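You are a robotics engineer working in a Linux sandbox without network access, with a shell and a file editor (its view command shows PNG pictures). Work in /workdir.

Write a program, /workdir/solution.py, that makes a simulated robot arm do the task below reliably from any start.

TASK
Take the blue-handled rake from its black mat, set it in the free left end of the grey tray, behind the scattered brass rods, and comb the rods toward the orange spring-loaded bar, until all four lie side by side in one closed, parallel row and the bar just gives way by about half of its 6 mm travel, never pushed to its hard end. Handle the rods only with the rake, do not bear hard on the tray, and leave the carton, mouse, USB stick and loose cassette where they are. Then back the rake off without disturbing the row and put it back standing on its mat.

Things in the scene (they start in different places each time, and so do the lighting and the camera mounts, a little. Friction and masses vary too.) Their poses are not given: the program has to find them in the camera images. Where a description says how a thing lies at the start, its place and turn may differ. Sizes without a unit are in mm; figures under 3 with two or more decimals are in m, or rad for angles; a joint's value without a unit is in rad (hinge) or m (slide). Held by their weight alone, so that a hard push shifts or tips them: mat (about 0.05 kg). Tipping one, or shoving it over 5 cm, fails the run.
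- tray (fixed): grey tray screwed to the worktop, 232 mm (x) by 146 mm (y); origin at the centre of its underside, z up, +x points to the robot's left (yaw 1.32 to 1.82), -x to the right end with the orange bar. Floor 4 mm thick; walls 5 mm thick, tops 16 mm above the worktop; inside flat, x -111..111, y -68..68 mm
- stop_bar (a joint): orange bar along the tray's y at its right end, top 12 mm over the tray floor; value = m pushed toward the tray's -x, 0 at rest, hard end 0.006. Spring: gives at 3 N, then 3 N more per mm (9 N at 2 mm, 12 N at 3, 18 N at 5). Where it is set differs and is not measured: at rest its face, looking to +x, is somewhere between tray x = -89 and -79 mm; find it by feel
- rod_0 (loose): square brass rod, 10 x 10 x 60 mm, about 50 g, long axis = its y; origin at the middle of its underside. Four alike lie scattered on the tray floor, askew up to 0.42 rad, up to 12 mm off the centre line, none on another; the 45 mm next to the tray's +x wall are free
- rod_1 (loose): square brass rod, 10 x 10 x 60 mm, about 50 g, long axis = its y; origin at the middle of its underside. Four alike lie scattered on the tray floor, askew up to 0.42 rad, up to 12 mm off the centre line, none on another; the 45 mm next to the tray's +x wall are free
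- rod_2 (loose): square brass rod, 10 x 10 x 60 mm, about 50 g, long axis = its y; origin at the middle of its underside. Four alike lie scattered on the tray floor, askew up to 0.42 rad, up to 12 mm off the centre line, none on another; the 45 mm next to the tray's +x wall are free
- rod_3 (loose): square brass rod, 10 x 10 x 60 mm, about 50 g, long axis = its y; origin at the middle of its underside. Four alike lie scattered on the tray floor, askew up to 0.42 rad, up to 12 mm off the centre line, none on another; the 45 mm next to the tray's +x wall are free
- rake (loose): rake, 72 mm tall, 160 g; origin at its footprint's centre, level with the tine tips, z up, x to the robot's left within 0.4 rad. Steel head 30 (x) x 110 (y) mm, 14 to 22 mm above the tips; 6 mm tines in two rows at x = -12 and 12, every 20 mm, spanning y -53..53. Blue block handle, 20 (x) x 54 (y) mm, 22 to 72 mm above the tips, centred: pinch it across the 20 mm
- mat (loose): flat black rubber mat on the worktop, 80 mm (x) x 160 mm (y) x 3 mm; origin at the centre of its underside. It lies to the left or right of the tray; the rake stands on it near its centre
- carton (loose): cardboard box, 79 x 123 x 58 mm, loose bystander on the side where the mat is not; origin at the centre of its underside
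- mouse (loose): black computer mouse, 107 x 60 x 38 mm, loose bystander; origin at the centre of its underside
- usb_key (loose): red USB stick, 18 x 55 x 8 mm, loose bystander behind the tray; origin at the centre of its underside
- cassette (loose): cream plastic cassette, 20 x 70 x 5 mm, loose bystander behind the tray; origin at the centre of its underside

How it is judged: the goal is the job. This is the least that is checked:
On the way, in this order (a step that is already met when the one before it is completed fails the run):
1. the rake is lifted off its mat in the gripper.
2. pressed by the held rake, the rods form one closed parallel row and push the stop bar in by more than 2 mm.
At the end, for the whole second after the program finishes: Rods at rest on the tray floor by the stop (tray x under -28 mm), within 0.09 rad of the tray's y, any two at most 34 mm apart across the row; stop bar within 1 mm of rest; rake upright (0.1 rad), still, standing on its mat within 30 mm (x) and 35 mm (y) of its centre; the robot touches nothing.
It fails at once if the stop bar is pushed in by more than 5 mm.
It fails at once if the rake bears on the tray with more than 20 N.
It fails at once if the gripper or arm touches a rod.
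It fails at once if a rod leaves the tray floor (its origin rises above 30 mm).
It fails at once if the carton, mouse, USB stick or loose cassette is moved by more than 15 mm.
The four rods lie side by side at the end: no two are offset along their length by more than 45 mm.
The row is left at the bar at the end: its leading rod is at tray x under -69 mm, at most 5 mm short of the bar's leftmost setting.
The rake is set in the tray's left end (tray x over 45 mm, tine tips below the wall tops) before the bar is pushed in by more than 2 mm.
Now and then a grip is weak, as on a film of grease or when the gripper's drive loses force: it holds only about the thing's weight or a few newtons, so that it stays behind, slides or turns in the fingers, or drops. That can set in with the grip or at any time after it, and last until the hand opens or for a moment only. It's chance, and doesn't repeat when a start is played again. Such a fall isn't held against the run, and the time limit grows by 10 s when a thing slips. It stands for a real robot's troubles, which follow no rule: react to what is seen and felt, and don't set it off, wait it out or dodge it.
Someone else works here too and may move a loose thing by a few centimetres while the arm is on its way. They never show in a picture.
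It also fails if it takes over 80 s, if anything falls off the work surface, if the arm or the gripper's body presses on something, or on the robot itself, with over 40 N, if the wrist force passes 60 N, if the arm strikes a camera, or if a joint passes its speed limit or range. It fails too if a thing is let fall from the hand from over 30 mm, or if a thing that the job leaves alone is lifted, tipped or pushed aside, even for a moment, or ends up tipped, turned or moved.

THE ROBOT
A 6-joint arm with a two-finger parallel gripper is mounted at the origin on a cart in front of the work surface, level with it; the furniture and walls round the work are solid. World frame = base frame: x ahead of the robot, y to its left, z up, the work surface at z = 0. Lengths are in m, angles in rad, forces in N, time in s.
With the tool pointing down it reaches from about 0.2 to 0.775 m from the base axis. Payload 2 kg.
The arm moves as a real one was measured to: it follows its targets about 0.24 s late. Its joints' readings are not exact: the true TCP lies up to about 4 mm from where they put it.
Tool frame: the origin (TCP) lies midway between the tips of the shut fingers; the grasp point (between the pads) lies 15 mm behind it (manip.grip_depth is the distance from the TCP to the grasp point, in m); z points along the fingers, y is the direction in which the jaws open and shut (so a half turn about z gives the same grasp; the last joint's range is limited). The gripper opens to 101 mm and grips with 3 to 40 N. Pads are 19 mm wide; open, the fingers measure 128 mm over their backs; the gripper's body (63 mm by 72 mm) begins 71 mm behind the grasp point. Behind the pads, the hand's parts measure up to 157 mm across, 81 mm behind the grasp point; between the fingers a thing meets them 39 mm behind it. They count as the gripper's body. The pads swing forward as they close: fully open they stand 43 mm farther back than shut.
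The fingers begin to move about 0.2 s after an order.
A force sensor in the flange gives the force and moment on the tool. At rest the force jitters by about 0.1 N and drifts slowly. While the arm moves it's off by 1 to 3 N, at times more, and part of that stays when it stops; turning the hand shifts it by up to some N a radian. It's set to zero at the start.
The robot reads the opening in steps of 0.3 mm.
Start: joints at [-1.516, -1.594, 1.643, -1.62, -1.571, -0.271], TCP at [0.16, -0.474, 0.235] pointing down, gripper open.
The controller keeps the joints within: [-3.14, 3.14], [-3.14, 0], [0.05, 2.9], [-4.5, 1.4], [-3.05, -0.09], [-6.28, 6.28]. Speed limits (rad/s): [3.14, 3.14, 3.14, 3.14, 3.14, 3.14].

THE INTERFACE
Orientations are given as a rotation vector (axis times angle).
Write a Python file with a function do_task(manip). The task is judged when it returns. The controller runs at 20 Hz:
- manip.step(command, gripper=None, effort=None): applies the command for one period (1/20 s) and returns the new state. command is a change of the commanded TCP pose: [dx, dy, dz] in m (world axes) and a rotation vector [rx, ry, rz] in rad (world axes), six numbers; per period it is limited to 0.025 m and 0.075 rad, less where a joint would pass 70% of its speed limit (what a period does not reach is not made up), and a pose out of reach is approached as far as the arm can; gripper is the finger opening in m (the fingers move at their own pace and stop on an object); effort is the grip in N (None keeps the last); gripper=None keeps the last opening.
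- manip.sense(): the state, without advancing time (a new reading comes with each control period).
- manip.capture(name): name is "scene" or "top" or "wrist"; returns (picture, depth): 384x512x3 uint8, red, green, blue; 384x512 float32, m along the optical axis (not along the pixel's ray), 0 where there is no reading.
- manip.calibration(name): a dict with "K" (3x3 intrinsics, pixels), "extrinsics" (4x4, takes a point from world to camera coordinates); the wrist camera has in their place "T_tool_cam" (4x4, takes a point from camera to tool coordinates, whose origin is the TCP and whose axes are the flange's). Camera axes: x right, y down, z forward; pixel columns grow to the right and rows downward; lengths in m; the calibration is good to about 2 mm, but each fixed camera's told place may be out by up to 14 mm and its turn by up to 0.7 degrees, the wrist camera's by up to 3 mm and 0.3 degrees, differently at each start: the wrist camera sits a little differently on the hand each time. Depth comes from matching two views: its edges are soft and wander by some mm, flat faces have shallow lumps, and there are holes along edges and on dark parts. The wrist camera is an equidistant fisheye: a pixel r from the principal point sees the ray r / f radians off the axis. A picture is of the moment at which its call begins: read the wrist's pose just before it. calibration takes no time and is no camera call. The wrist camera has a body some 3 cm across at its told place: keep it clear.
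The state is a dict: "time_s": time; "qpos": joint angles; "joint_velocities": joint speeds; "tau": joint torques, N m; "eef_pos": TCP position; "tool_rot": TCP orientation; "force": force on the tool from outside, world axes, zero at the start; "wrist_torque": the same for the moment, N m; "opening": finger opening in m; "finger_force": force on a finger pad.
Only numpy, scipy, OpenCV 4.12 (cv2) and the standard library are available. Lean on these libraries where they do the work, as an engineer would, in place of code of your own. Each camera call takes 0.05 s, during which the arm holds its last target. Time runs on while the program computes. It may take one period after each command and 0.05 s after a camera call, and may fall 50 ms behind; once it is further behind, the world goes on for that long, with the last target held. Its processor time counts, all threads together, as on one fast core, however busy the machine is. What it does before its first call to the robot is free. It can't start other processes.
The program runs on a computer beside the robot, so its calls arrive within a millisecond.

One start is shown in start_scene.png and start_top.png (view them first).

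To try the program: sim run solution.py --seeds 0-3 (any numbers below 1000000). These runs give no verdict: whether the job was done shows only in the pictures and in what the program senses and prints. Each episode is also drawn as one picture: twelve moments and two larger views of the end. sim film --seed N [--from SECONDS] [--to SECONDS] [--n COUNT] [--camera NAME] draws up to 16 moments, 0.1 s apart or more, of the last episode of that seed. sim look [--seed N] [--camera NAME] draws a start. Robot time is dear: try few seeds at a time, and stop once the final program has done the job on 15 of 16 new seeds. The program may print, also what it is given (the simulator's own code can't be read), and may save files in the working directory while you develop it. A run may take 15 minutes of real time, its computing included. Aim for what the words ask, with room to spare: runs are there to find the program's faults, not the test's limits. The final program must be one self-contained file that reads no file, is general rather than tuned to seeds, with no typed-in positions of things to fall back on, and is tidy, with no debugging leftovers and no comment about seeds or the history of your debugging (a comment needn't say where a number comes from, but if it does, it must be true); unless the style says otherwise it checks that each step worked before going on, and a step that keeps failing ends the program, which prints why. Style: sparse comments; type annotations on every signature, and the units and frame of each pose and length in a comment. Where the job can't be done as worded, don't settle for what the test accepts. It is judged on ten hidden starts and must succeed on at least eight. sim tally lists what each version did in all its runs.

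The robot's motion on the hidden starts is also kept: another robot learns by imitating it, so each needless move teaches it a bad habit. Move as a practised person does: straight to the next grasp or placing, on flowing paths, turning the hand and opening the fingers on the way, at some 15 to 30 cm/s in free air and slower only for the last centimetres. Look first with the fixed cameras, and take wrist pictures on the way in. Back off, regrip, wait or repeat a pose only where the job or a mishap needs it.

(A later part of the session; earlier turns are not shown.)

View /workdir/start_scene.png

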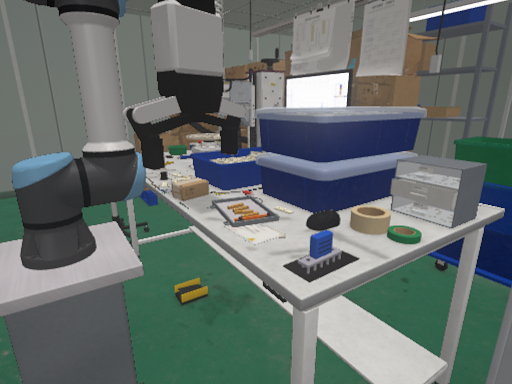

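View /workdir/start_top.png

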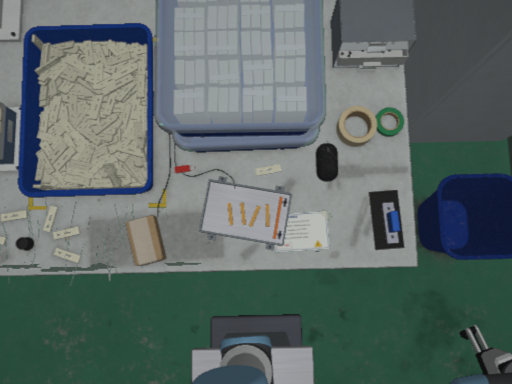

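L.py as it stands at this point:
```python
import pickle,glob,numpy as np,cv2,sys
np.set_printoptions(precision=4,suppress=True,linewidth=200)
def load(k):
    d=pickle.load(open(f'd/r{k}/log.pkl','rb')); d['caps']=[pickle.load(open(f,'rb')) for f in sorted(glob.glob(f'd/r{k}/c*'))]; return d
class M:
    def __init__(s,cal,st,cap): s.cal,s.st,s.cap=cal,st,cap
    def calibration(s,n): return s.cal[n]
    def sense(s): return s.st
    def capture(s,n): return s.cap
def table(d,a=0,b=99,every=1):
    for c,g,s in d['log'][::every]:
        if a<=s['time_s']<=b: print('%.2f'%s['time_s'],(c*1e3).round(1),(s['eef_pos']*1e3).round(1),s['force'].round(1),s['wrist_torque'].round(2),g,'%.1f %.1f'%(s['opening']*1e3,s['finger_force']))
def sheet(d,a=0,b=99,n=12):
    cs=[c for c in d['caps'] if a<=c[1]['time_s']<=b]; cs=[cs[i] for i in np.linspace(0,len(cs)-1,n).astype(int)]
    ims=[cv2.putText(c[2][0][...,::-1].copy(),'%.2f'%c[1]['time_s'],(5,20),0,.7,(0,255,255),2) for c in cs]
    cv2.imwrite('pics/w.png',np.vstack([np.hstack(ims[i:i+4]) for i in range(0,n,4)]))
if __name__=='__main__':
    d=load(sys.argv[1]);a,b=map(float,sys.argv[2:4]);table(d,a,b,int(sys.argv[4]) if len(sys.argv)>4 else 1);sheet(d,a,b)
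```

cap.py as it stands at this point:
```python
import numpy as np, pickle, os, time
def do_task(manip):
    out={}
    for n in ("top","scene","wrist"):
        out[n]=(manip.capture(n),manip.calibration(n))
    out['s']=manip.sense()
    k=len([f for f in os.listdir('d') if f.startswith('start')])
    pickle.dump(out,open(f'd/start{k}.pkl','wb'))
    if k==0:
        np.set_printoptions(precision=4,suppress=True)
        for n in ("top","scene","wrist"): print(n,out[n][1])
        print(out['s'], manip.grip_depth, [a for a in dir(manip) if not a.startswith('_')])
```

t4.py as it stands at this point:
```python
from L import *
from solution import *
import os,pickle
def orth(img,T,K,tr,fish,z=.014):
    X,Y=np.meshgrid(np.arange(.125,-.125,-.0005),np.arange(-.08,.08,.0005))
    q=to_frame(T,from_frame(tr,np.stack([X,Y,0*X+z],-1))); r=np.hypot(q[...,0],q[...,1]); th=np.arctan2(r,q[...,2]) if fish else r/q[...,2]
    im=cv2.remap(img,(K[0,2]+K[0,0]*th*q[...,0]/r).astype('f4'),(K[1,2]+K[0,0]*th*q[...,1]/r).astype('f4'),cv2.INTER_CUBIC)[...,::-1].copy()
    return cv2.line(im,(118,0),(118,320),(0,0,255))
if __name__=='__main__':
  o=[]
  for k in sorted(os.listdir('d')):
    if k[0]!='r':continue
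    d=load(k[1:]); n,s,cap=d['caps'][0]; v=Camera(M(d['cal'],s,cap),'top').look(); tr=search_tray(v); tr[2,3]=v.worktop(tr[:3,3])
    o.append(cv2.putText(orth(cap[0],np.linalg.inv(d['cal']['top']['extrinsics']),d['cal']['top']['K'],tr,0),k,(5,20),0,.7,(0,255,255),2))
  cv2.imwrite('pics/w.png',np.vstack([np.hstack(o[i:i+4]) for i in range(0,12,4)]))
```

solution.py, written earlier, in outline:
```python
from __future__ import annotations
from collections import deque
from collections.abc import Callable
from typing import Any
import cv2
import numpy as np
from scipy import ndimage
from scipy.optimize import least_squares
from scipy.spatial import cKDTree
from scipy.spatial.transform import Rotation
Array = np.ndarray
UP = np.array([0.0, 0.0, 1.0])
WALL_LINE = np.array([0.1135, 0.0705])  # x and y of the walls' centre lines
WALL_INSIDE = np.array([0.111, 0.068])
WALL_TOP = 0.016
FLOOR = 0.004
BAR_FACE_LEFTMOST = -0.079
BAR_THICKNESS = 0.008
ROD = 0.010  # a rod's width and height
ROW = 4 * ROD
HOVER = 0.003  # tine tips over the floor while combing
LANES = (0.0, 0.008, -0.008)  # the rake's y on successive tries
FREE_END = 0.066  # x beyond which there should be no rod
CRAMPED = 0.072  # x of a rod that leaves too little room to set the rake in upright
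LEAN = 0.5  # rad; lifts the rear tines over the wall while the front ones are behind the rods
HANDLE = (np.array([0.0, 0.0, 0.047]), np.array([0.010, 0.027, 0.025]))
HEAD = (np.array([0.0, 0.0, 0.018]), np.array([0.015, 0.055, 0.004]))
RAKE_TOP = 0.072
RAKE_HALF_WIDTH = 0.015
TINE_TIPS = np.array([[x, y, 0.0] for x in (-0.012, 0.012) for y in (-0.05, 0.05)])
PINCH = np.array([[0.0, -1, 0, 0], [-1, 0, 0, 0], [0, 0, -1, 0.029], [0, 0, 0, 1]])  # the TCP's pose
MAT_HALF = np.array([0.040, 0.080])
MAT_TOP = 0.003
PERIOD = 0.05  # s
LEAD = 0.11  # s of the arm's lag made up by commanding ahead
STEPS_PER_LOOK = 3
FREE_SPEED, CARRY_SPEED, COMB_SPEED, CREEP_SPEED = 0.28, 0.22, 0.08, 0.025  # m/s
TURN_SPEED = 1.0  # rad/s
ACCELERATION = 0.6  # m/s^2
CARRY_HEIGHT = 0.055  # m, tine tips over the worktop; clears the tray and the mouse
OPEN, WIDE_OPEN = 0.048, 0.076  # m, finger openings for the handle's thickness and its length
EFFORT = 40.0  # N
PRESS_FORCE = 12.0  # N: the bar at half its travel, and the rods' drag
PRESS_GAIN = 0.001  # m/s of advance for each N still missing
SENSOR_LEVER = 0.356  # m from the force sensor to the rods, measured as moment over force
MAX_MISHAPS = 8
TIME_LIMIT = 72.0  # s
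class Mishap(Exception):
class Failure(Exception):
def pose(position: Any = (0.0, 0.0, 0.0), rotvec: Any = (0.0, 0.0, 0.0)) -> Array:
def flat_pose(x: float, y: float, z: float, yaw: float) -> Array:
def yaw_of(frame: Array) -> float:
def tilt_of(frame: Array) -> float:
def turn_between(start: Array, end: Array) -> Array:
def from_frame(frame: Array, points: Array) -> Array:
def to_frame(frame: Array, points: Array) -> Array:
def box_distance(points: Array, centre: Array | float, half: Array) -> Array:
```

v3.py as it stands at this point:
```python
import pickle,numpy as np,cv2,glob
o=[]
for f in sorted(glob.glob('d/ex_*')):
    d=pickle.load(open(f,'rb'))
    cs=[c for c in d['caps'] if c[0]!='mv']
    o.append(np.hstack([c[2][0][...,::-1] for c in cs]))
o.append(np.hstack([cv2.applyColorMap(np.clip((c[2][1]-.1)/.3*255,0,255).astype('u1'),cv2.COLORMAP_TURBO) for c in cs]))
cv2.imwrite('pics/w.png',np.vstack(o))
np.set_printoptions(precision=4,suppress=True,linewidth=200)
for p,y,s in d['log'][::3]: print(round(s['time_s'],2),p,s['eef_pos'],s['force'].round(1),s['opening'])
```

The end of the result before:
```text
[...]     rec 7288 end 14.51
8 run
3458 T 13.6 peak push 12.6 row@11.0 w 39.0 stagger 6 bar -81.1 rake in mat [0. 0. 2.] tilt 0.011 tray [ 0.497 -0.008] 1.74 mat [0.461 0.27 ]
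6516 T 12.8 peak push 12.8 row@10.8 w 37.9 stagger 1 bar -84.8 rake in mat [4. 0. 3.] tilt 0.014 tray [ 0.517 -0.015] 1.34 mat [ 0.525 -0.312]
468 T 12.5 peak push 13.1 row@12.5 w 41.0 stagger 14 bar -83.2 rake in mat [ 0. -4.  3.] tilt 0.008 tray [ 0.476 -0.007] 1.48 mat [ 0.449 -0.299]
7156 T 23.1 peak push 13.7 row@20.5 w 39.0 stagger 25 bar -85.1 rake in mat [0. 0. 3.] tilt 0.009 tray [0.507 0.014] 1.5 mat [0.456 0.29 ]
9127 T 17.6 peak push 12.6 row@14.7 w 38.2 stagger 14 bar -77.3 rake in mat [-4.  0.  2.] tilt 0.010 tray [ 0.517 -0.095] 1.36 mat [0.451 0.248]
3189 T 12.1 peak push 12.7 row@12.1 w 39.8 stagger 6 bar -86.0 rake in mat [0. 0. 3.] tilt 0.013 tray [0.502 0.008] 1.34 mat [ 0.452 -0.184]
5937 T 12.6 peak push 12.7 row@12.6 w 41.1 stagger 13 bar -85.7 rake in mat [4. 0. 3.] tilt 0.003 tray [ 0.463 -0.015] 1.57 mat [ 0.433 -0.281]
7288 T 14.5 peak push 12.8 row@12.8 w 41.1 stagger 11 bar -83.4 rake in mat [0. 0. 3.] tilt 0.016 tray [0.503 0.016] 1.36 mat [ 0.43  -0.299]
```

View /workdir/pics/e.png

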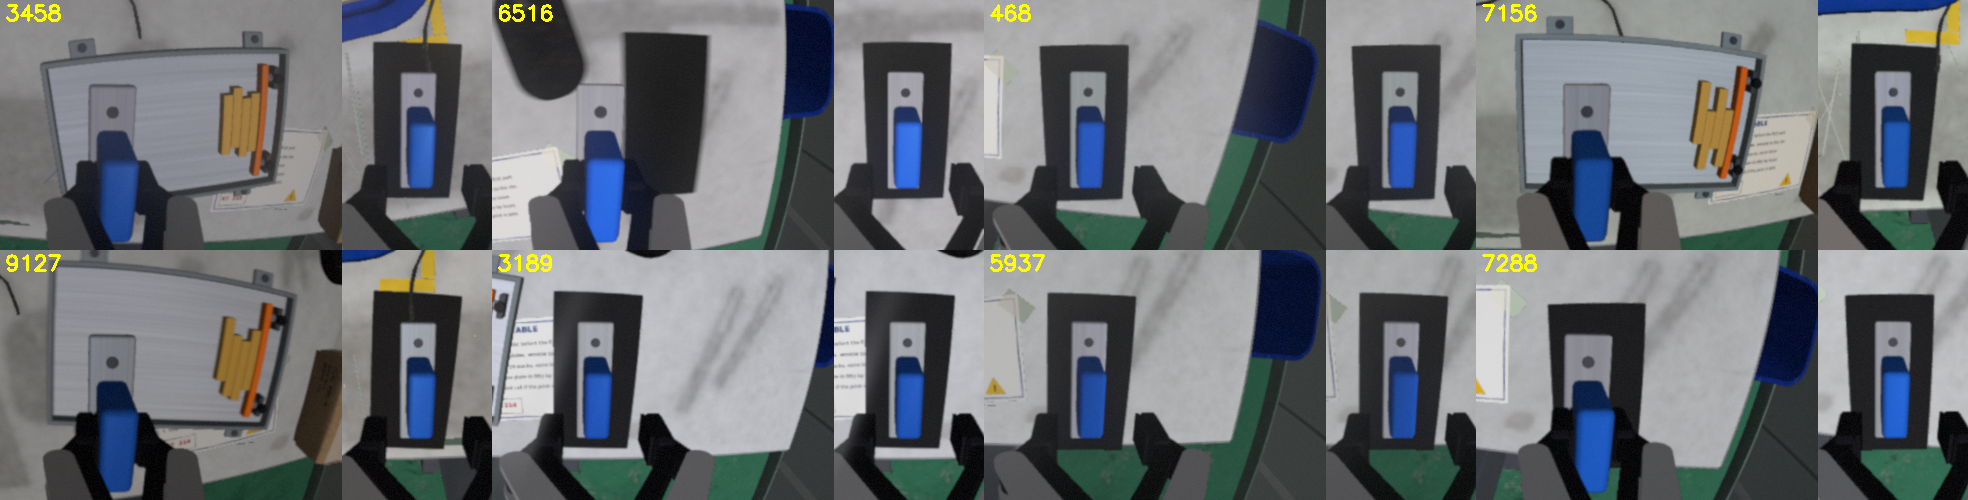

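```bash
cd /workdir; python3 - <<'E'
from L import *
d=load('7156'); cs=d['caps']; ts=[6.5,7.0,7.3,7.6,7.9,8.2,9.3,10.9,12,13.6,14.3,14.6,16,18,19,20]
ims=[]
for t in ts:
    c=min(cs,key=lambda c:abs(c[1]['time_s']-t)); ims.append(cv2.putText(cv2.resize(c[2][0][70:270,190:440,::-1],None,fx=2,fy=2,interpolation=cv2.INTER_CUBIC),'%.2f'%c[1]['time_s'],(5,20),0,.7,(0,255,255),2))
cv2.imwrite('pics/w.png',np.vstack([np.hstack(ims[i:i+4]) for i in range(0,16,4)]))
table(d,7.5,9.6,2);print()
table(load('9127'),4.3,8.6);print()
table(load('7288'),2.7,5)
E
python3 pl.py 7156 9127 7288
```

View /workdir/pics/w.png

```text
7.53 [512.   69.2  43.2] [510.7  72.1  42.5] [-2.2 -1.  -1.4] [-0.07 -0.13 -0.07] 0.0 19.3 34.9
7.62 [512.   68.7  43.4] [511.1  70.7  42.4] [-2.  -0.8 -0.5] [ 0.08 -0.14 -0.07] 0.0 19.3 34.9
7.72 [511.7  65.   43.4] [511.5  69.9  42.8] [-2.4 -2.  -1.2] [ 0.11 -0.13 -0.05] 0.0 19.3 34.9
7.88 [510.9  53.5  43.4] [511.6  66.9  43.1] [-2.1 -0.6 -1.3] [ 0.17 -0.16 -0.08] 0.0 19.3 34.9
8.03 [510.   41.6  43.4] [511.2  58.9  43.2] [-1.7 -2.1 -1.2] [ 0.05 -0.13 -0.05] 0.0 19.3 34.9
8.12 [509.4  33.6  43.4] [510.7  52.3  43.3] [-1.9 -1.5 -0.9] [ 0.14 -0.11 -0.05] 0.0 19.3 34.9
8.28 [508.5  21.6  43.4] [509.9  41.1  43.3] [-1.8 -0.9 -1.2] [ 0.25 -0.11 -0.05] 0.0 19.3 34.9
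8.43 [507.6   9.7  43.4] [509.   29.   43.3] [-2.7 -2.1 -1.9] [ 0.08 -0.11 -0.08] 0.0 19.3 34.9
8.53 [507.    1.7  43.4] [508.5  21.3  43.3] [-2.2 -0.9 -1.7] [ 0.19 -0.12 -0.07] 0.0 19.3 34.9
8.68 [506.3  -7.7  43.4] [507.6   9.5  43.3] [-1.8 -0.8 -2. ] [ 0.25 -0.12 -0.06] 0.0 19.3 34.9
8.82 [506.  -12.4  43.4] [506.8  -1.   43.3] [-1.4  0.3 -1. ] [ 0.65 -0.3  -0.  ] 0.0 19.3 34.9
8.93 [505.9 -13.8  43.4] [506.5  -5.7  43.3] [-1.8  1.6 -1. ] [ 1.47 -0.33 -0.01] 0.0 19.3 35.0
9.07 [505.9 -13.3  43.4] [506.2  -9.8  43.3] [-0.5  7.3  1.3] [ 3.46 -0.54  0.08] 0.0 19.3 35.3
9.22 [505.9 -13.7  43.4] [506.1 -11.1  43.3] [-0.3 10.3  1.4] [ 4.11 -0.71  0.11] 0.0 19.3 35.5
9.32 [505.9 -13.7  43.4] [506.1 -11.5  43.3] [-0.4 10.5  1.8] [ 4.33 -0.75  0.11] 0.0 19.3 35.5
9.47 [505.2 -11.7  43.4] [506.1 -11.7  43.3] [-0.3 10.8  1.8] [ 4.39 -0.79  0.12] 0.0 19.3 35.6
9.57 [503.   -9.2  43.4] [505.9 -11.3  43.4] [0.4 8.8 0.7] [ 3.71 -1.05  0.13] 0.0 19.3 35.6

4.32 [462.4 240.1  37.4] [462.4 240.2  37.9] [ 0.1 -4.4  0.3] [0.02 0.01 0.09] 0.0 48.2 0.0
4.37 [462.4 240.1  37.4] [462.4 240.1  37.7] [ 0.3 -4.3  0.5] [0.03 0.   0.08] 0.0 43.0 0.0
4.42 [462.4 240.1  37.4] [462.4 240.1  37.6] [ 0.2 -4.5  0.5] [0.02 0.   0.08] 0.0 36.5 0.0
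4.47 [462.4 240.1  37.4] [462.4 240.1  37.5] [ 0.1 -4.2  0.2] [0.01 0.   0.09] 0.0 30.3 0.0
4.52 [462.4 240.1  37.4] [462.4 240.1  37.5] [ 0.3 -4.2  0.3] [ 0.01 -0.    0.08] 0.0 24.1 0.0
4.57 [462.4 240.1  37.4] [462.5 240.1  37.5] [-0.5 -5.8  3.9] [-0.69  0.23  0.13] 0.0 19.3 36.5
4.67 [462.4 240.1  38.5] [462.6 240.   37.6] [-0.1 -4.7  3.1] [-0.28  0.17  0.07] 0.0 19.3 36.0
4.72 [462.4 240.1  40.3] [462.6 240.   37.6] [ 0.2 -5.   1.6] [-0.25  0.05  0.06] 0.0 19.3 35.9
4.77 [462.4 240.1  43.5] [462.4 240.   37.8] [ 0.1 -4.5 -1.7] [0.01 0.02 0.08] 0.0 19.6 22.6
4.87 [462.6 239.4  55.2] [462.3 240.   39.4] [ 0.1 -4.3 -1.2] [-0.   -0.01  0.08] 0.0 19.6 12.7
4.92 [462.5 239.7  47.3] [462.2 240.   41. ] [ 0.7 -4.  -1.9] [ 0.07 -0.    0.08] 0.0 19.6 12.6
5.02 [462.5 239.7  47.3] [462.5 239.9  45.1] [ 0.7 -4.2 -1.5] [ 0.1  -0.02  0.06] 0.048 19.6 12.6
5.07 [462.5 239.7  47.3] [462.5 239.9  45.9] [ 0.3 -4.1 -1.8] [ 0.12 -0.03  0.08] 0.048 19.6 12.2
5.12 [462.5 239.7  47.3] [462.5 239.8  46.4] [ 0.2 -4.6 -1.5] [ 0.11 -0.02  0.09] 0.048 19.6 12.0
5.17 [462.5 239.7  47.3] [462.5 239.8  46.7] [ 0.2 -4.5 -1.3] [ 0.13 -0.03  0.08] 0.048 19.6 11.8
5.22 [462.5 239.7  47.3] [462.5 239.8  46.9] [ 0.5 -5.  -0.5] [-0.01 -0.02  0.09] 0.048 24.8 0.0
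5.27 [462.5 239.7  47.3] [462.5 239.7  47.1] [ 0.6 -4.9 -0.1] [-0.01 -0.01  0.09] 0.048 31.0 0.0
5.32 [462.5 239.7  47.3] [462.5 239.7  47.1] [ 0.7 -5.1 -0.3] [-0.02 -0.    0.08] 0.048 37.5 0.0
5.37 [462.5 239.7  47.3] [462.5 239.7  47.2] [ 0.7 -5.1 -0.3] [-0.02 -0.01  0.09] 0.048 43.7 0.0
5.42 [462.5 239.7  47.3] [462.5 239.7  47.2] [ 0.7 -5.1 -0.5] [-0.01 -0.01  0.09] 0.048 47.8 0.0
5.52 [462.4 239.4  45.6] [462.5 239.7  47.2] [ 0.6 -5.1 -0.5] [-0.01 -0.01  0.09] 0.048 47.8 0.0
5.57 [462.4 239.   42.6] [462.5 239.7  47.2] [ 0.9 -5.  -0.3] [ 0.   -0.02  0.07] 0.048 47.8 0.0
5.62 [462.3 238.4  38.9] [462.5 239.6  46.8] [ 0.6 -4.9 -0.2] [-0.   -0.01  0.1 ] 0.048 47.8 0.0
5.72 [462.3 237.7  36. ] [462.5 239.2  44.2] [ 0.8 -4.5  0.1] [-0.01 -0.    0.07] 0.048 48.2 0.0
5.77 [462.3 237.7  36.1] [462.4 239.   42.6] [ 0.7 -4.2  0.1] [ 0.   -0.01  0.07] 0.048 48.2 0.0
5.82 [462.3 237.7  36.7] [462.4 238.7  41. ] [-0. -4.  0.] [0.01 0.   0.09] 0.048 48.2 0.0
5.87 [462.3 237.8  37.3] [462.3 238.4  39.6] [ 0.  -3.7  0.1] [0.02 0.01 0.09] 0.048 48.2 0.0
5.92 [462.3 237.8  37.3] [462.3 238.2  38.7] [-0.1 -3.9  0.5] [0.02 0.01 0.09] 0.0 48.2 0.0
5.97 [462.3 237.8  37.3] [462.3 238.   38.1] [-0.  -4.2  0.4] [0.02 0.01 0.08] 0.0 48.2 0.0
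6.02 [462.3 237.8  37.3] [462.3 238.   37.8] [ 0.1 -4.   0.7] [0.02 0.01 0.08] 0.0 48.2 0.0
6.07 [462.3 237.8  37.3] [462.3 237.9  37.6] [ 0.2 -4.5  0.6] [0.02 0.   0.08] 0.0 48.2 0.0
6.12 [462.3 237.8  37.3] [462.3 237.9  37.5] [ 0.4 -4.2  0.4] [0.03 0.   0.09] 0.0 43.0 0.0
6.17 [462.3 237.8  37.3] [462.3 237.8  37.4] [ 0.1 -4.3  0.2] [ 0.02 -0.01  0.09] 0.0 36.5 0.0
6.22 [462.3 237.8  37.3] [462.3 237.8  37.4] [ 0.4 -4.1  0.3] [ 0.   -0.    0.09] 0.0 30.3 0.0
6.27 [462.3 237.8  37.3] [462.3 237.8  37.4] [ 0.5 -4.4  0.4] [0.03 0.01 0.08] 0.0 24.1 0.2
6.32 [462.3 237.8  37.3] [462.3 237.9  37.4] [ 0.4 -3.5  1.5] [0.15 0.05 0.07] 0.0 19.3 37.1
6.42 [462.3 237.8  38.5] [462.3 237.9  37.4] [ 0.4 -4.   1.5] [0.12 0.02 0.06] 0.0 19.3 36.8
6.47 [462.3 237.8  40.3] [462.3 237.8  37.5] [ 0.8 -3.7  0.7] [ 0.14 -0.07  0.06] 0.0 19.3 36.6
6.52 [462.3 237.8  43.5] [462.2 237.8  37.7] [ 0.5 -4.5 -1.5] [0.01 0.04 0.08] 0.0 19.6 22.3
6.62 [462.5 237.1  55.2] [462.1 237.7  39.3] [ 0.6 -4.5 -1. ] [ 0.01 -0.01  0.08] 0.0 19.6 12.3
6.67 [462.3 237.4  47.3] [462.1 237.7  41. ] [ 1.1 -4.7 -1.6] [ 0.08 -0.    0.07] 0.0 19.6 12.1
6.77 [462.3 237.4  47.3] [462.4 237.6  45.1] [ 0.6 -3.9 -1.1] [ 0.11 -0.    0.08] 0.048 19.6 12.1
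6.82 [462.3 237.4  47.3] [462.4 237.6  45.9] [ 0.9 -3.3 -1.4] [ 0.13 -0.03  0.07] 0.048 19.6 11.7
6.87 [462.3 237.4  47.3] [462.3 237.5  46.4] [ 0.6 -3.7 -1.5] [ 0.14 -0.03  0.06] 0.048 19.6 11.5
6.92 [462.3 237.4  47.3] [462.3 237.5  46.7] [ 0.7 -3.5 -1.6] [ 0.14 -0.04  0.05] 0.048 19.6 11.4
6.97 [462.3 237.4  47.3] [462.3 237.5  46.9] [ 0.4 -4.  -0.5] [-0.01 -0.01  0.07] 0.048 24.8 0.0
7.02 [462.3 237.4  47.3] [462.3 237.4  47. ] [ 0.2 -3.9 -0. ] [-0.   -0.01  0.08] 0.048 31.0 0.0
7.07 [462.3 237.4  47.3] [462.3 237.4  47.1] [ 0.1 -3.8  0. ] [ 0.   -0.01  0.06] 0.048 37.5 0.0
7.12 [462.3 237.4  47.3] [462.3 237.4  47.2] [ 0.3 -4.1 -0.1] [-0.    0.    0.08] 0.048 43.7 0.0
7.17 [462.3 237.4  47.3] [462.3 237.4  47.2] [ 0.6 -3.8 -0.3] [ 0.01 -0.01  0.07] 0.048 47.8 0.0
7.27 [462.2 237.2  45.6] [462.3 237.4  47.2] [ 0.4 -3.9 -0. ] [-0.   -0.    0.07] 0.048 47.8 0.0
7.32 [462.1 236.8  42.6] [462.3 237.4  47.2] [ 0.5 -4.2  0.1] [ 0.   -0.    0.08] 0.048 47.8 0.0
7.37 [461.9 236.3  38.9] [462.3 237.4  46.8] [ 0.2 -4.1  0.1] [0.01 0.01 0.08] 0.048 47.8 0.0
7.47 [461.9 235.7  36. ] [462.2 237.   44.2] [ 1.  -3.6  0.7] [0.01 0.   0.05] 0.048 48.2 0.0
7.52 [461.9 235.6  36.2] [462.1 236.8  42.6] [ 0.6 -4.4  0.2] [-0.   -0.01  0.06] 0.048 48.2 0.0
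7.57 [462.  235.7  36.7] [462.1 236.5  41. ] [ 0.9 -4.2 -0.3] [-0.01 -0.01  0.06] 0.048 48.2 0.0
7.62 [462.  235.7  37.4] [462.  236.3  39.6] [ 1.1 -3.8  0.2] [0.02 0.01 0.07] 0.048 48.2 0.0
7.67 [462.  235.7  37.4] [462.  236.1  38.7] [ 0.5 -4.3  0.6] [0.01 0.01 0.07] 0.0 48.2 0.0
7.72 [462.  235.7  37.4] [462.  236.   38.2] [ 0.7 -4.2  0.3] [0.02 0.01 0.07] 0.0 48.2 0.0
7.77 [462.  235.7  37.4] [462.  235.9  37.9] [ 0.6 -4.2  0.4] [0.01 0.   0.07] 0.0 48.2 0.0
7.82 [462.  235.7  37.4] [462.  235.8  37.7] [ 0.5 -4.3  0.6] [0.02 0.   0.08] 0.0 48.2 0.0
7.87 [462.  235.7  37.4] [462.  235.8  37.6] [ 0.6 -4.2  0.6] [0.03 0.01 0.07] 0.0 43.0 0.0
7.92 [462.  235.7  37.4] [462.  235.8  37.5] [ 0.7 -4.2  0.8] [0.04 0.01 0.07] 0.0 36.5 0.0
7.97 [462.  235.7  37.4] [462.  235.7  37.4] [ 0.5 -4.4  0.6] [0.03 0.02 0.07] 0.0 30.3 0.0
8.02 [462.  235.7  37.4] [462.  235.7  37.4] [ 0.4 -4.   0.6] [0.03 0.01 0.08] 0.0 24.1 0.0
8.07 [462.  235.7  37.4] [462.1 235.8  37.5] [-0.  -5.4  3. ] [-0.49  0.18  0.06] 0.0 19.3 36.8
8.17 [462.  235.7  38.5] [462.1 235.7  37.5] [ 0.  -4.6  3. ] [-0.2   0.16  0.06] 0.0 19.3 36.3
8.22 [462.  235.7  40.3] [462.1 235.7  37.5] [ 0.4 -4.6  1.6] [-0.17  0.02  0.06] 0.0 19.3 36.2
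8.27 [462.  235.7  43.5] [462.  235.7  37.7] [ 0.6 -4.1 -0.7] [ 0.01 -0.04  0.07] 0.0 19.3 35.8
8.37 [462.2 235.   55.3] [461.9 235.7  39.4] [ 0.6 -4.2 -1.4] [ 0.02 -0.01  0.07] 0.0 19.3 35.8
8.42 [462.8 233.2  63.1] [461.8 235.6  41. ] [ 1.  -4.1 -3. ] [0.01 0.   0.05] 0.0 19.3 35.8
8.47 [463.8 229.8  70.6] [461.8 235.4  44.2] [ 0.6 -3.8 -2.4] [0.04 0.02 0.06] 0.0 19.3 35.8
8.57 [467.3 218.3  81.2] [462.6 233.8  54.1] [ 0.7 -3.9 -1.6] [ 0.01 -0.03  0.07] 0.0 19.3 35.8

2.71 [ 428.9 -292.    34.7] [ 428.9 -292.    34.9] [-1.7  1.   0.4] [-0.01 -0.04  0.01] 0.0 36.5 0.0
2.76 [ 428.9 -292.    34.7] [ 428.9 -292.    34.8] [-1.7  1.2  0.3] [-0.   -0.02  0.  ] 0.0 30.3 0.0
2.81 [ 428.9 -292.    34.7] [ 428.9 -292.    34.8] [-1.7  0.8  0.3] [-0.01 -0.03  0.02] 0.0 24.1 0.0
2.86 [ 428.9 -292.    34.7] [ 429.  -291.9   34.8] [-1.9 -2.   2.3] [-1.02  0.04 -0.  ] 0.0 19.3 36.7
2.96 [ 428.9 -292.    35.8] [ 429.  -292.2   34.9] [-2.   0.5  1.8] [-0.21 -0.03 -0.02] 0.0 19.3 36.2
3.01 [ 428.9 -292.    37.4] [ 429.  -292.1   34.9] [-1.   1.4 -0.8] [-0.32 -0.21  0.01] 0.0 19.3 36.7
3.06 [ 428.9 -292.    40.4] [ 428.9 -292.    35. ] [-1.8  1.1 -1.3] [-0.   -0.03  0.  ] 0.0 19.6 13.9
3.11 [ 428.9 -292.    37.7] [ 428.8 -291.9   35.6] [-1.7  0.9 -0.9] [-0.1  -0.03  0.  ] 0.0 19.6 9.4
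3.21 [ 428.9 -292.    37.7] [ 428.9 -292.    37. ] [-1.6  0.9 -0.5] [-0.01 -0.03  0.02] 0.048 20.0 8.8
3.26 [ 428.9 -292.    37.7] [ 428.9 -292.    37.3] [-1.4  0.9 -0.3] [-0.03 -0.03 -0.  ] 0.048 20.0 8.8
3.31 [ 428.9 -292.    37.7] [ 428.9 -292.    37.5] [-1.6  0.7 -0.4] [-0.03 -0.04  0.  ] 0.048 20.0 8.8
3.36 [ 428.9 -292.    37.7] [ 428.9 -292.    37.5] [-1.3  0.4 -0.6] [-0.05 -0.05  0.02] 0.048 20.0 8.8
3.41 [ 428.9 -292.    37.7] [ 428.9 -292.    37.6] [-1.3  0.5  0.3] [-0.   -0.03  0.01] 0.048 24.8 0.0
3.46 [ 428.9 -292.    37.7] [ 428.9 -292.    37.7] [-1.7  0.9  0.1] [-0.01 -0.03  0.  ] 0.048 31.3 0.0
3.51 [ 428.9 -292.    37.7] [ 428.9 -292.    37.7] [-1.5  1.1  0.2] [-0.01 -0.03 -0.  ] 0.048 37.5 0.0
3.56 [ 428.9 -292.    37.7] [ 428.9 -292.    37.7] [-1.7  0.9  0.2] [-0.   -0.04  0.  ] 0.048 43.7 0.0
3.61 [ 428.9 -292.    37.7] [ 428.9 -292.    37.7] [-1.7  1.  -0.1] [-0.02 -0.04 -0.  ] 0.048 47.8 0.0
3.71 [ 428.9 -292.7   36.7] [ 428.9 -292.    37.7] [-1.6  0.8  0.2] [-0.01 -0.04  0.01] 0.048 47.8 0.0
3.76 [ 429.  -293.7   35.3] [ 428.9 -292.    37.7] [-1.8  1.1  0.5] [-0.   -0.04  0.01] 0.048 47.8 0.0
3.81 [ 429.  -294.4   34.3] [ 428.9 -292.2   37.4] [-1.7  1.1  0.2] [ 0.   -0.04  0.  ] 0.048 47.8 0.0
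3.86 [ 429.  -294.4   34.3] [ 429.  -292.6   37. ] [-1.8  1.  -0.1] [-0.   -0.04  0.01] 0.048 47.8 0.0
3.91 [ 429.  -294.1   34.7] [ 429.  -293.    36.3] [-1.5  0.8 -0.2] [-0.02 -0.04 -0.01] 0.048 47.8 0.0
3.96 [ 429.  -293.9   35. ] [ 429.  -293.3   35.8] [-1.9  1.2 -0.1] [-0.03 -0.03 -0.  ] 0.048 48.2 0.0
4.01 [ 429.  -293.9   35. ] [ 429.  -293.6   35.4] [-1.7  1.   0.6] [-0.02 -0.02 -0.  ] 0.0 48.2 0.0
4.06 [ 429.  -293.9   35. ] [ 429.  -293.7   35.2] [-1.9  1.3  0.5] [-0.01 -0.02 -0.01] 0.0 48.2 0.0
4.11 [ 429.  -293.9   35. ] [ 429.  -293.8   35.1] [-1.7  1.4  0.6] [-0.02 -0.02 -0.01] 0.0 48.2 0.0
4.16 [ 429.  -293.9   35. ] [ 429.  -293.8   35.1] [-1.7  1.2  0.4] [-0.01 -0.02 -0.  ] 0.0 48.2 0.0
4.21 [ 429.  -293.9   35. ] [ 429.  -293.8   35. ] [-1.5  0.9  0.4] [-0.02 -0.03 -0.  ] 0.0 43.0 0.0
4.26 [ 429.  -293.9   35. ] [ 429.  -293.8   35. ] [-1.7  1.3  0.5] [-0.02 -0.03  0.  ] 0.0 36.5 0.0
4.31 [ 429.  -293.9   35. ] [ 429.  -293.9   35. ] [-1.5  1.4  0.4] [-0.02 -0.03 -0.  ] 0.0 30.3 0.0
4.36 [ 429.  -293.9   35. ] [ 429.  -293.9   35. ] [-1.9  1.4  2.1] [ 0.23  0.08 -0.03] 0.0 24.1 0.8
4.41 [ 429.  -293.9   35. ] [ 429.1 -293.8   35. ] [-0.5 -0.3  2. ] [-0.45 -0.26  0.04] 0.0 19.3 37.0
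4.51 [ 429.  -293.9   36. ] [ 429.1 -294.    35.1] [-1.1  0.9  1.3] [-0.12 -0.12  0.  ] 0.0 19.3 36.5
4.56 [ 429.  -293.9   37.6] [ 429.1 -294.    35.1] [-1.   0.6  0.5] [-0.19 -0.17  0.01] 0.0 19.3 36.5
4.61 [ 429.  -293.9   40.7] [ 429.  -293.9   35.3] [-1.7  1.1 -1.2] [-0.05 -0.06  0.01] 0.0 19.3 36.2
4.71 [ 429.2 -293.2   52.6] [ 428.9 -293.8   36.8] [-2.2  1.3 -1.8] [-0.04 -0.07 -0.01] 0.0 19.3 36.2
4.76 [ 429.6 -291.3   60.5] [ 428.9 -293.6   38.3] [-1.7  1.2 -3.2] [-0.04 -0.06 -0.01] 0.0 19.3 36.2
4.81 [ 430.5 -287.7   68. ] [ 428.9 -293.4   41.5] [-1.2  0.4 -2.3] [-0.04 -0.03 -0.01] 0.0 19.3 36.2
4.91 [ 433.2 -275.9   78.6] [ 429.5 -291.9   51.4] [-1.8  1.8 -1.5] [-0.06 -0.09 -0.  ] 0.0 19.3 36.2
4.96 [ 435.1 -267.6   82.2] [ 429.9 -290.3   56.5] [-2.   0.5 -2.5] [-0.21 -0.02  0.  ] 0.0 19.3 36.2
```

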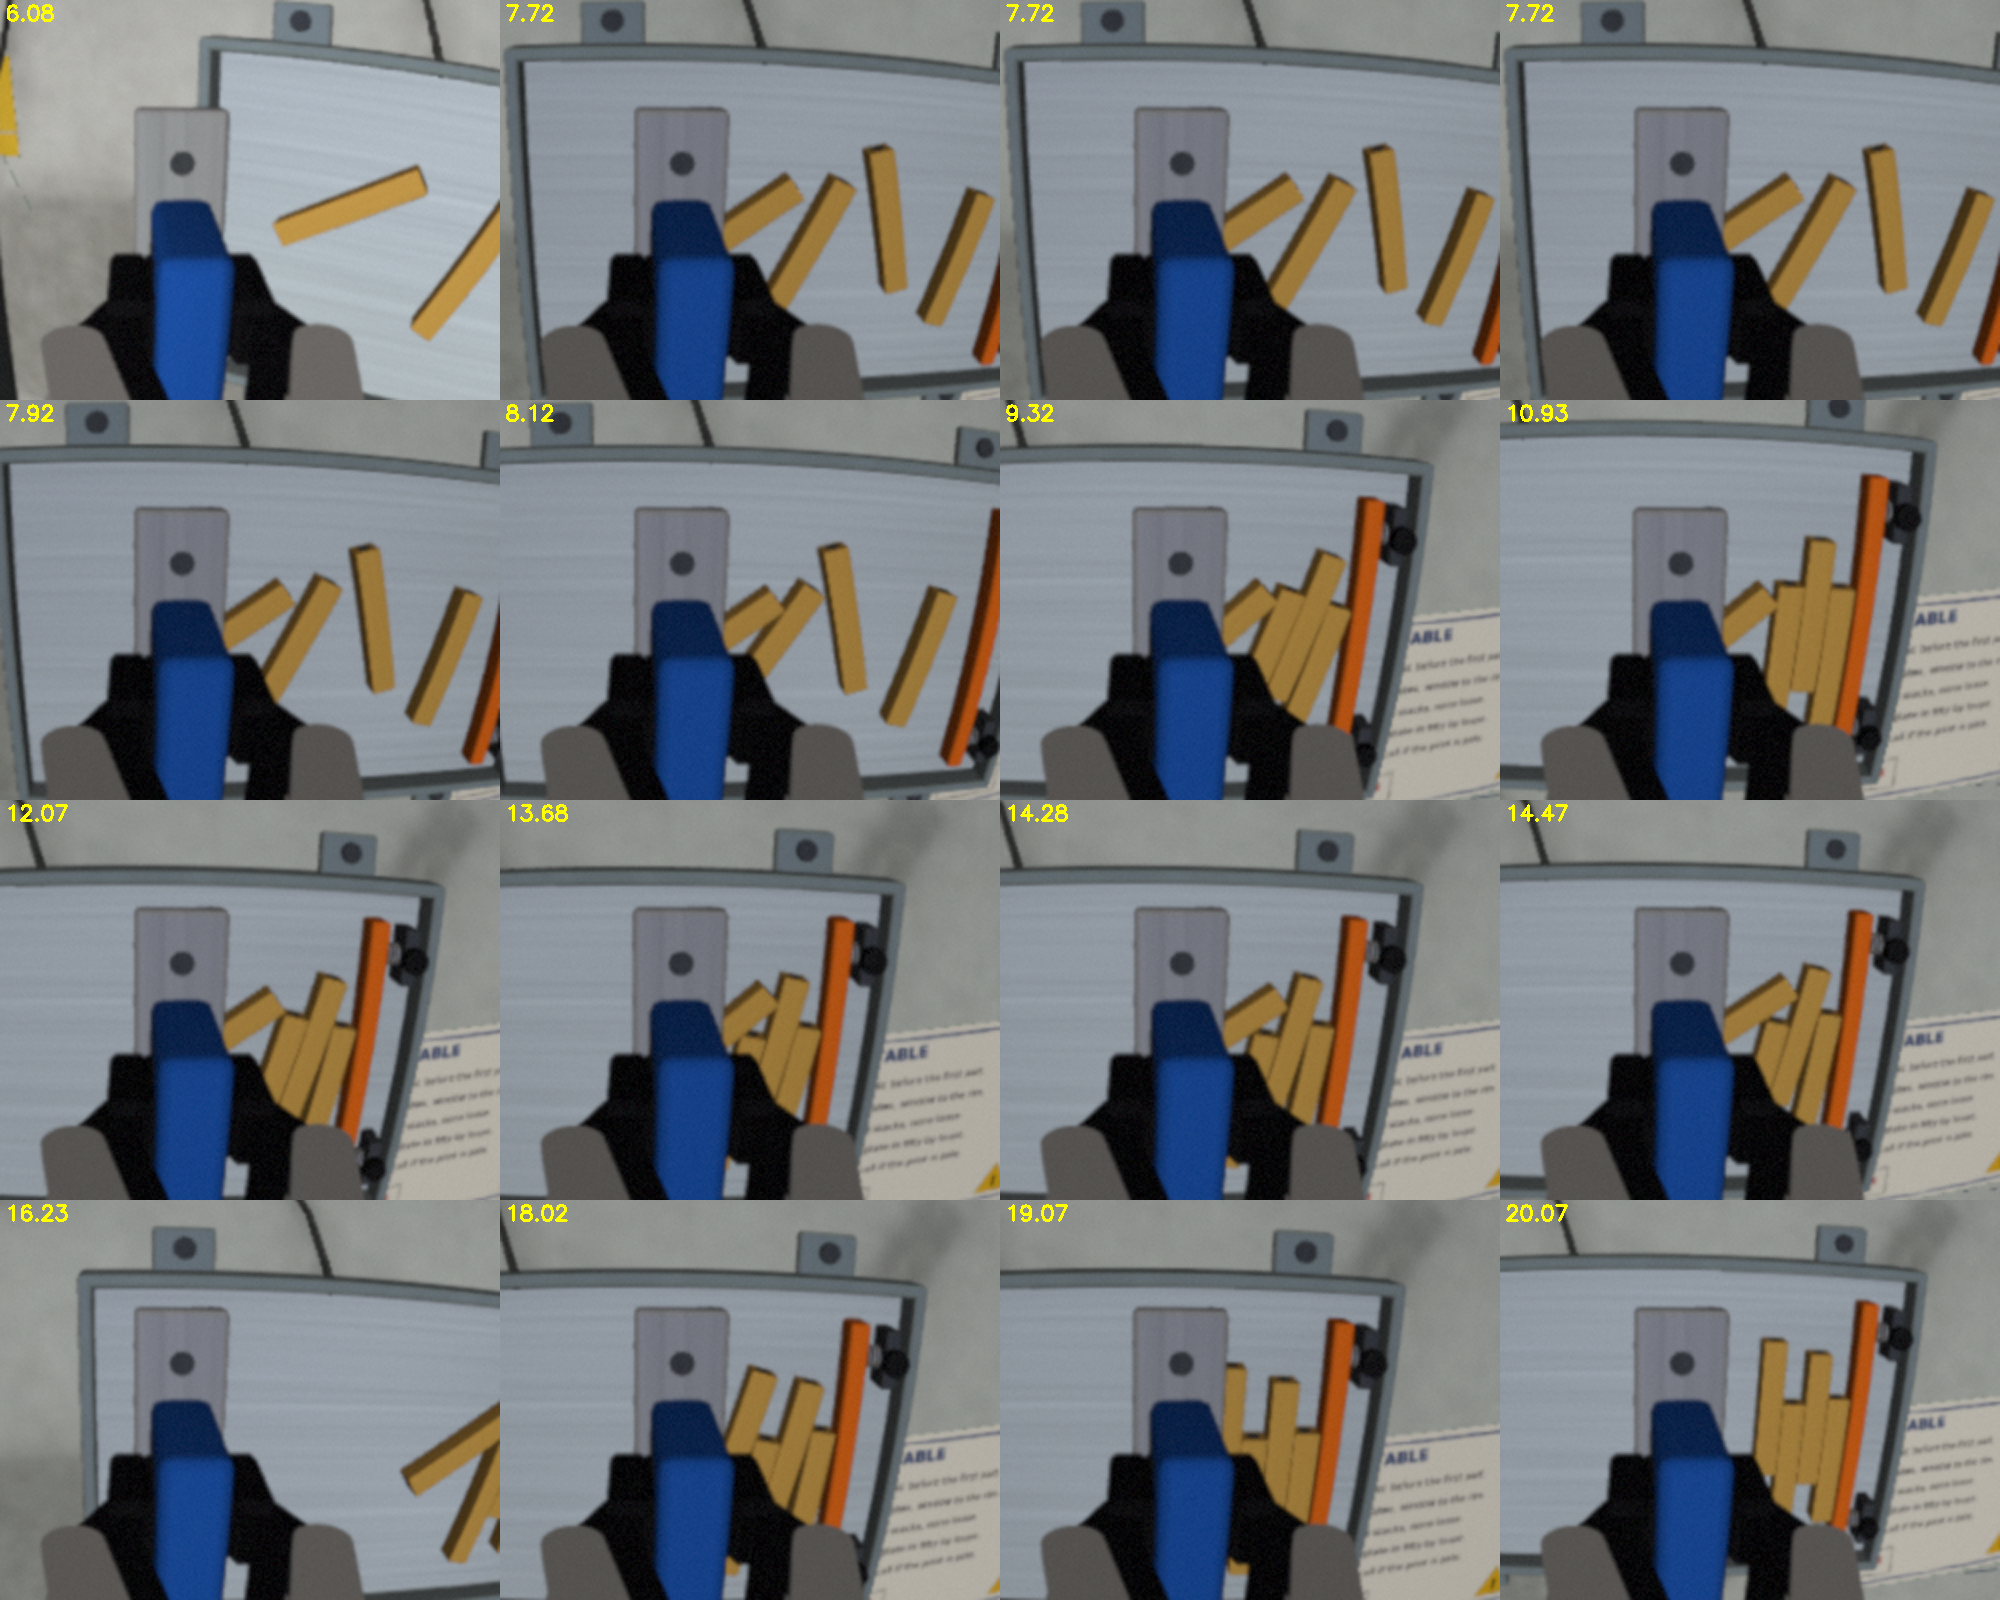

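```bash
cd /workdir; mkdir -p tops; cat > cap.py <<'E'
import numpy as np, pickle
def do_task(m):
    s=m.sense(); c=m.capture('top'); key='%.0f'%(abs(m.calibration('wrist')['T_tool_cam'][:3,3].sum()+m.calibration('top')['extrinsics'].sum())*1e6%1e4)
    pickle.dump((s,c,{n:m.calibration(n) for n in('top','wrist')}),open(f'tops/{key}.pkl','wb')); print('key',key)
E
sim run cap.py --seeds 100-146 | grep -e ^seed -e key | paste - - | awk '{print $2,$NF}' | tr -d : > keys.txt
cat > t6.py <<'E'
from L import *
from solution import *
from t4 import orth
o=[];d=load('7156')
items=[('17',(d['caps'][0][1],d['caps'][0][2],d['cal']))]+[(l.split()[0],pickle.load(open(f'tops/{l.split()[1]}.pkl','rb'))) for l in open('keys.txt')]
for k,(s,cap,cal) in items:
    j=Job(M(cal,s,cap)); v=Camera(M(cal,s,cap),'top').look(); tr=j.tray.copy(); tr[2,3]=v.worktop(tr[:3,3])
    print(k,tr[:2,3].round(3),round(yaw_of(tr),2),j.mat[:2,3].round(3),round(yaw_of(j.mat),2),to_frame(j.mat,j.rake[:3,3])[:2].round(3),round(yaw_of(j.rake),2))
    o.append(cv2.resize(cv2.putText(orth(cap[0],np.linalg.inv(cal['top']['extrinsics']),cal['top']['K'],tr,0),k,(5,30),0,1,(0,255,255),2),None,fx=.6,fy=.6))
cv2.imwrite('pics/w.png',np.vstack([np.hstack(o[i:i+6]) for i in range(0,48,6)]))
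E
python3 t6.py
```

View /workdir/pics/w.png

```text
17 [0.491 0.026] 1.49 [0.437 0.299] 1.47 [-0.016  0.008] 1.49
100 [ 0.491 -0.006] 1.34 [ 0.448 -0.378] 1.67 [-0.008 -0.004] 1.61
101 [ 0.505 -0.012] 1.61 [0.444 0.299] 1.67 [0.008 0.004] 1.57
102 [0.529 0.038] 1.49 [0.442 0.294] 1.37 [ 0.008 -0.004] 1.35
103 [0.474 0.009] 1.76 [0.428 0.29 ] 1.37 [-0.008  0.   ] 1.42
104 [ 0.511 -0.011] 1.38 [0.468 0.197] 1.37 [0.    0.012] 1.24
105 [0.548 0.031] 1.57 [0.466 0.331] 1.67 [0.    0.004] 1.92
106 [ 0.51  -0.062] 1.57 [0.456 0.2  ] 1.67 [-0.008 -0.   ] 1.6
107 [ 0.475 -0.003] 1.69 [ 0.431 -0.289] 1.77 [ 0.008 -0.008] 1.6
108 [0.487 0.01 ] 1.49 [0.459 0.315] 1.67 [0.004 0.004] 1.41
109 [ 0.467 -0.027] 1.49 [0.448 0.339] 1.47 [0. 0.] 1.41
110 [ 0.48  -0.014] 1.57 [ 0.45  -0.331] 1.57 [0.012 0.008] 1.58
111 [0.507 0.034] 1.65 [ 0.472 -0.326] 1.37 [ 0.008 -0.004] 1.74
112 [0.511 0.043] 1.34 [ 0.466 -0.373] 1.57 [ 0.004 -0.016] 1.51
113 [0.465 0.013] 1.61 [ 0.55  -0.375] 1.57 [0.012 0.004] 1.78
114 [0.465 0.013] 1.69 [0.411 0.253] 1.57 [0.008 0.016] 1.53
115 [ 0.519 -0.032] 1.73 [0.458 0.184] 1.27 [ 0.004 -0.008] 1.23
116 [0.503 0.004] 1.76 [0.495 0.211] 1.47 [-0.004 -0.008] 1.57
117 [ 0.502 -0.045] 1.49 [ 0.443 -0.283] 1.27 [0.012 0.012] 1.46
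118 [0.491 0.039] 1.42 [0.448 0.352] 1.57 [-0.004  0.008] 1.71
119 [ 0.514 -0.041] 1.38 [0.446 0.291] 1.67 [ 0.004 -0.02 ] 1.54
120 [ 0.498 -0.118] 1.65 [0.461 0.369] 1.67 [-0.004  0.02 ] 1.79
121 [0.482 0.026] 1.57 [ 0.457 -0.217] 1.67 [0.004 0.012] 1.45
122 [ 0.448 -0.016] 1.42 [0.51  0.187] 1.47 [0.    0.008] 1.73
123 [ 0.522 -0.022] 1.42 [ 0.478 -0.291] 1.57 [0. 0.] 1.67
124 [0.501 0.109] 1.69 [ 0.458 -0.297] 1.37 [0.008 0.004] 1.39
125 [ 0.493 -0.009] 1.42 [ 0.442 -0.22 ] 1.77 [-0.004  0.012] 1.69
126 [0.455 0.028] 1.8 [0.449 0.343] 1.57 [-0.004 -0.008] 1.46
127 [0.507 0.068] 1.76 [ 0.438 -0.259] 1.77 [0.004 0.008] 1.7
128 [0.487 0.003] 1.53 [ 0.466 -0.291] 1.57 [-0.008  0.008] 1.69
129 [0.476 0.012] 1.76 [0.443 0.276] 1.27 [-0.008  0.004] 1.13
130 [0.465 0.061] 1.53 [0.426 0.297] 1.37 [-0.004  0.004] 1.49
131 [ 0.517 -0.028] 1.38 [0.456 0.23 ] 1.77 [0.004 0.016] 1.63
132 [0.49  0.007] 1.76 [0.468 0.289] 1.57 [-0.004 -0.   ] 1.53
133 [ 0.521 -0.027] 1.57 [0.463 0.273] 1.37 [-0.008 -0.008] 1.5
134 [0.494 0.024] 1.69 [0.451 0.254] 1.87 [-0.008 -0.   ] 1.83
135 [0.522 0.051] 1.84 [ 0.486 -0.289] 1.87 [0.004 0.012] 2.13
136 [0.478 0.045] 1.49 [0.464 0.293] 1.67 [0.004 0.016] 1.91
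137 [0.497 0.037] 1.65 [0.414 0.31 ] 1.27 [0.008 0.012] 1.13
138 [0.495 0.048] 1.8 [ 0.459 -0.28 ] 1.77 [-0.004  0.012] 1.88
139 [0.499 0.007] 1.34 [ 0.58  -0.192] 1.77 [0.012 0.016] 1.58
140 [0.48  0.012] 1.46 [ 0.43  -0.271] 1.47 [0.008 0.012] 1.44
141 [0.46  0.128] 1.42 [ 0.427 -0.28 ] 1.37 [0.004 0.02 ] 1.53
142 [ 0.482 -0.016] 1.76 [0.439 0.325] 1.67 [ 0.004 -0.016] 1.52
143 [0.475 0.036] 1.65 [0.443 0.289] 1.87 [-0.004 -0.004] 1.84
144 [0.454 0.001] 1.38 [0.433 0.35 ] 1.57 [-0.016 -0.016] 1.73
145 [0.491 0.052] 1.42 [ 0.538 -0.375] 1.77 [0.004 0.008] 2.04
146 [0.505 0.031] 1.49 [0.452 0.319] 1.37 [ 0.    -0.004] 1.47
```

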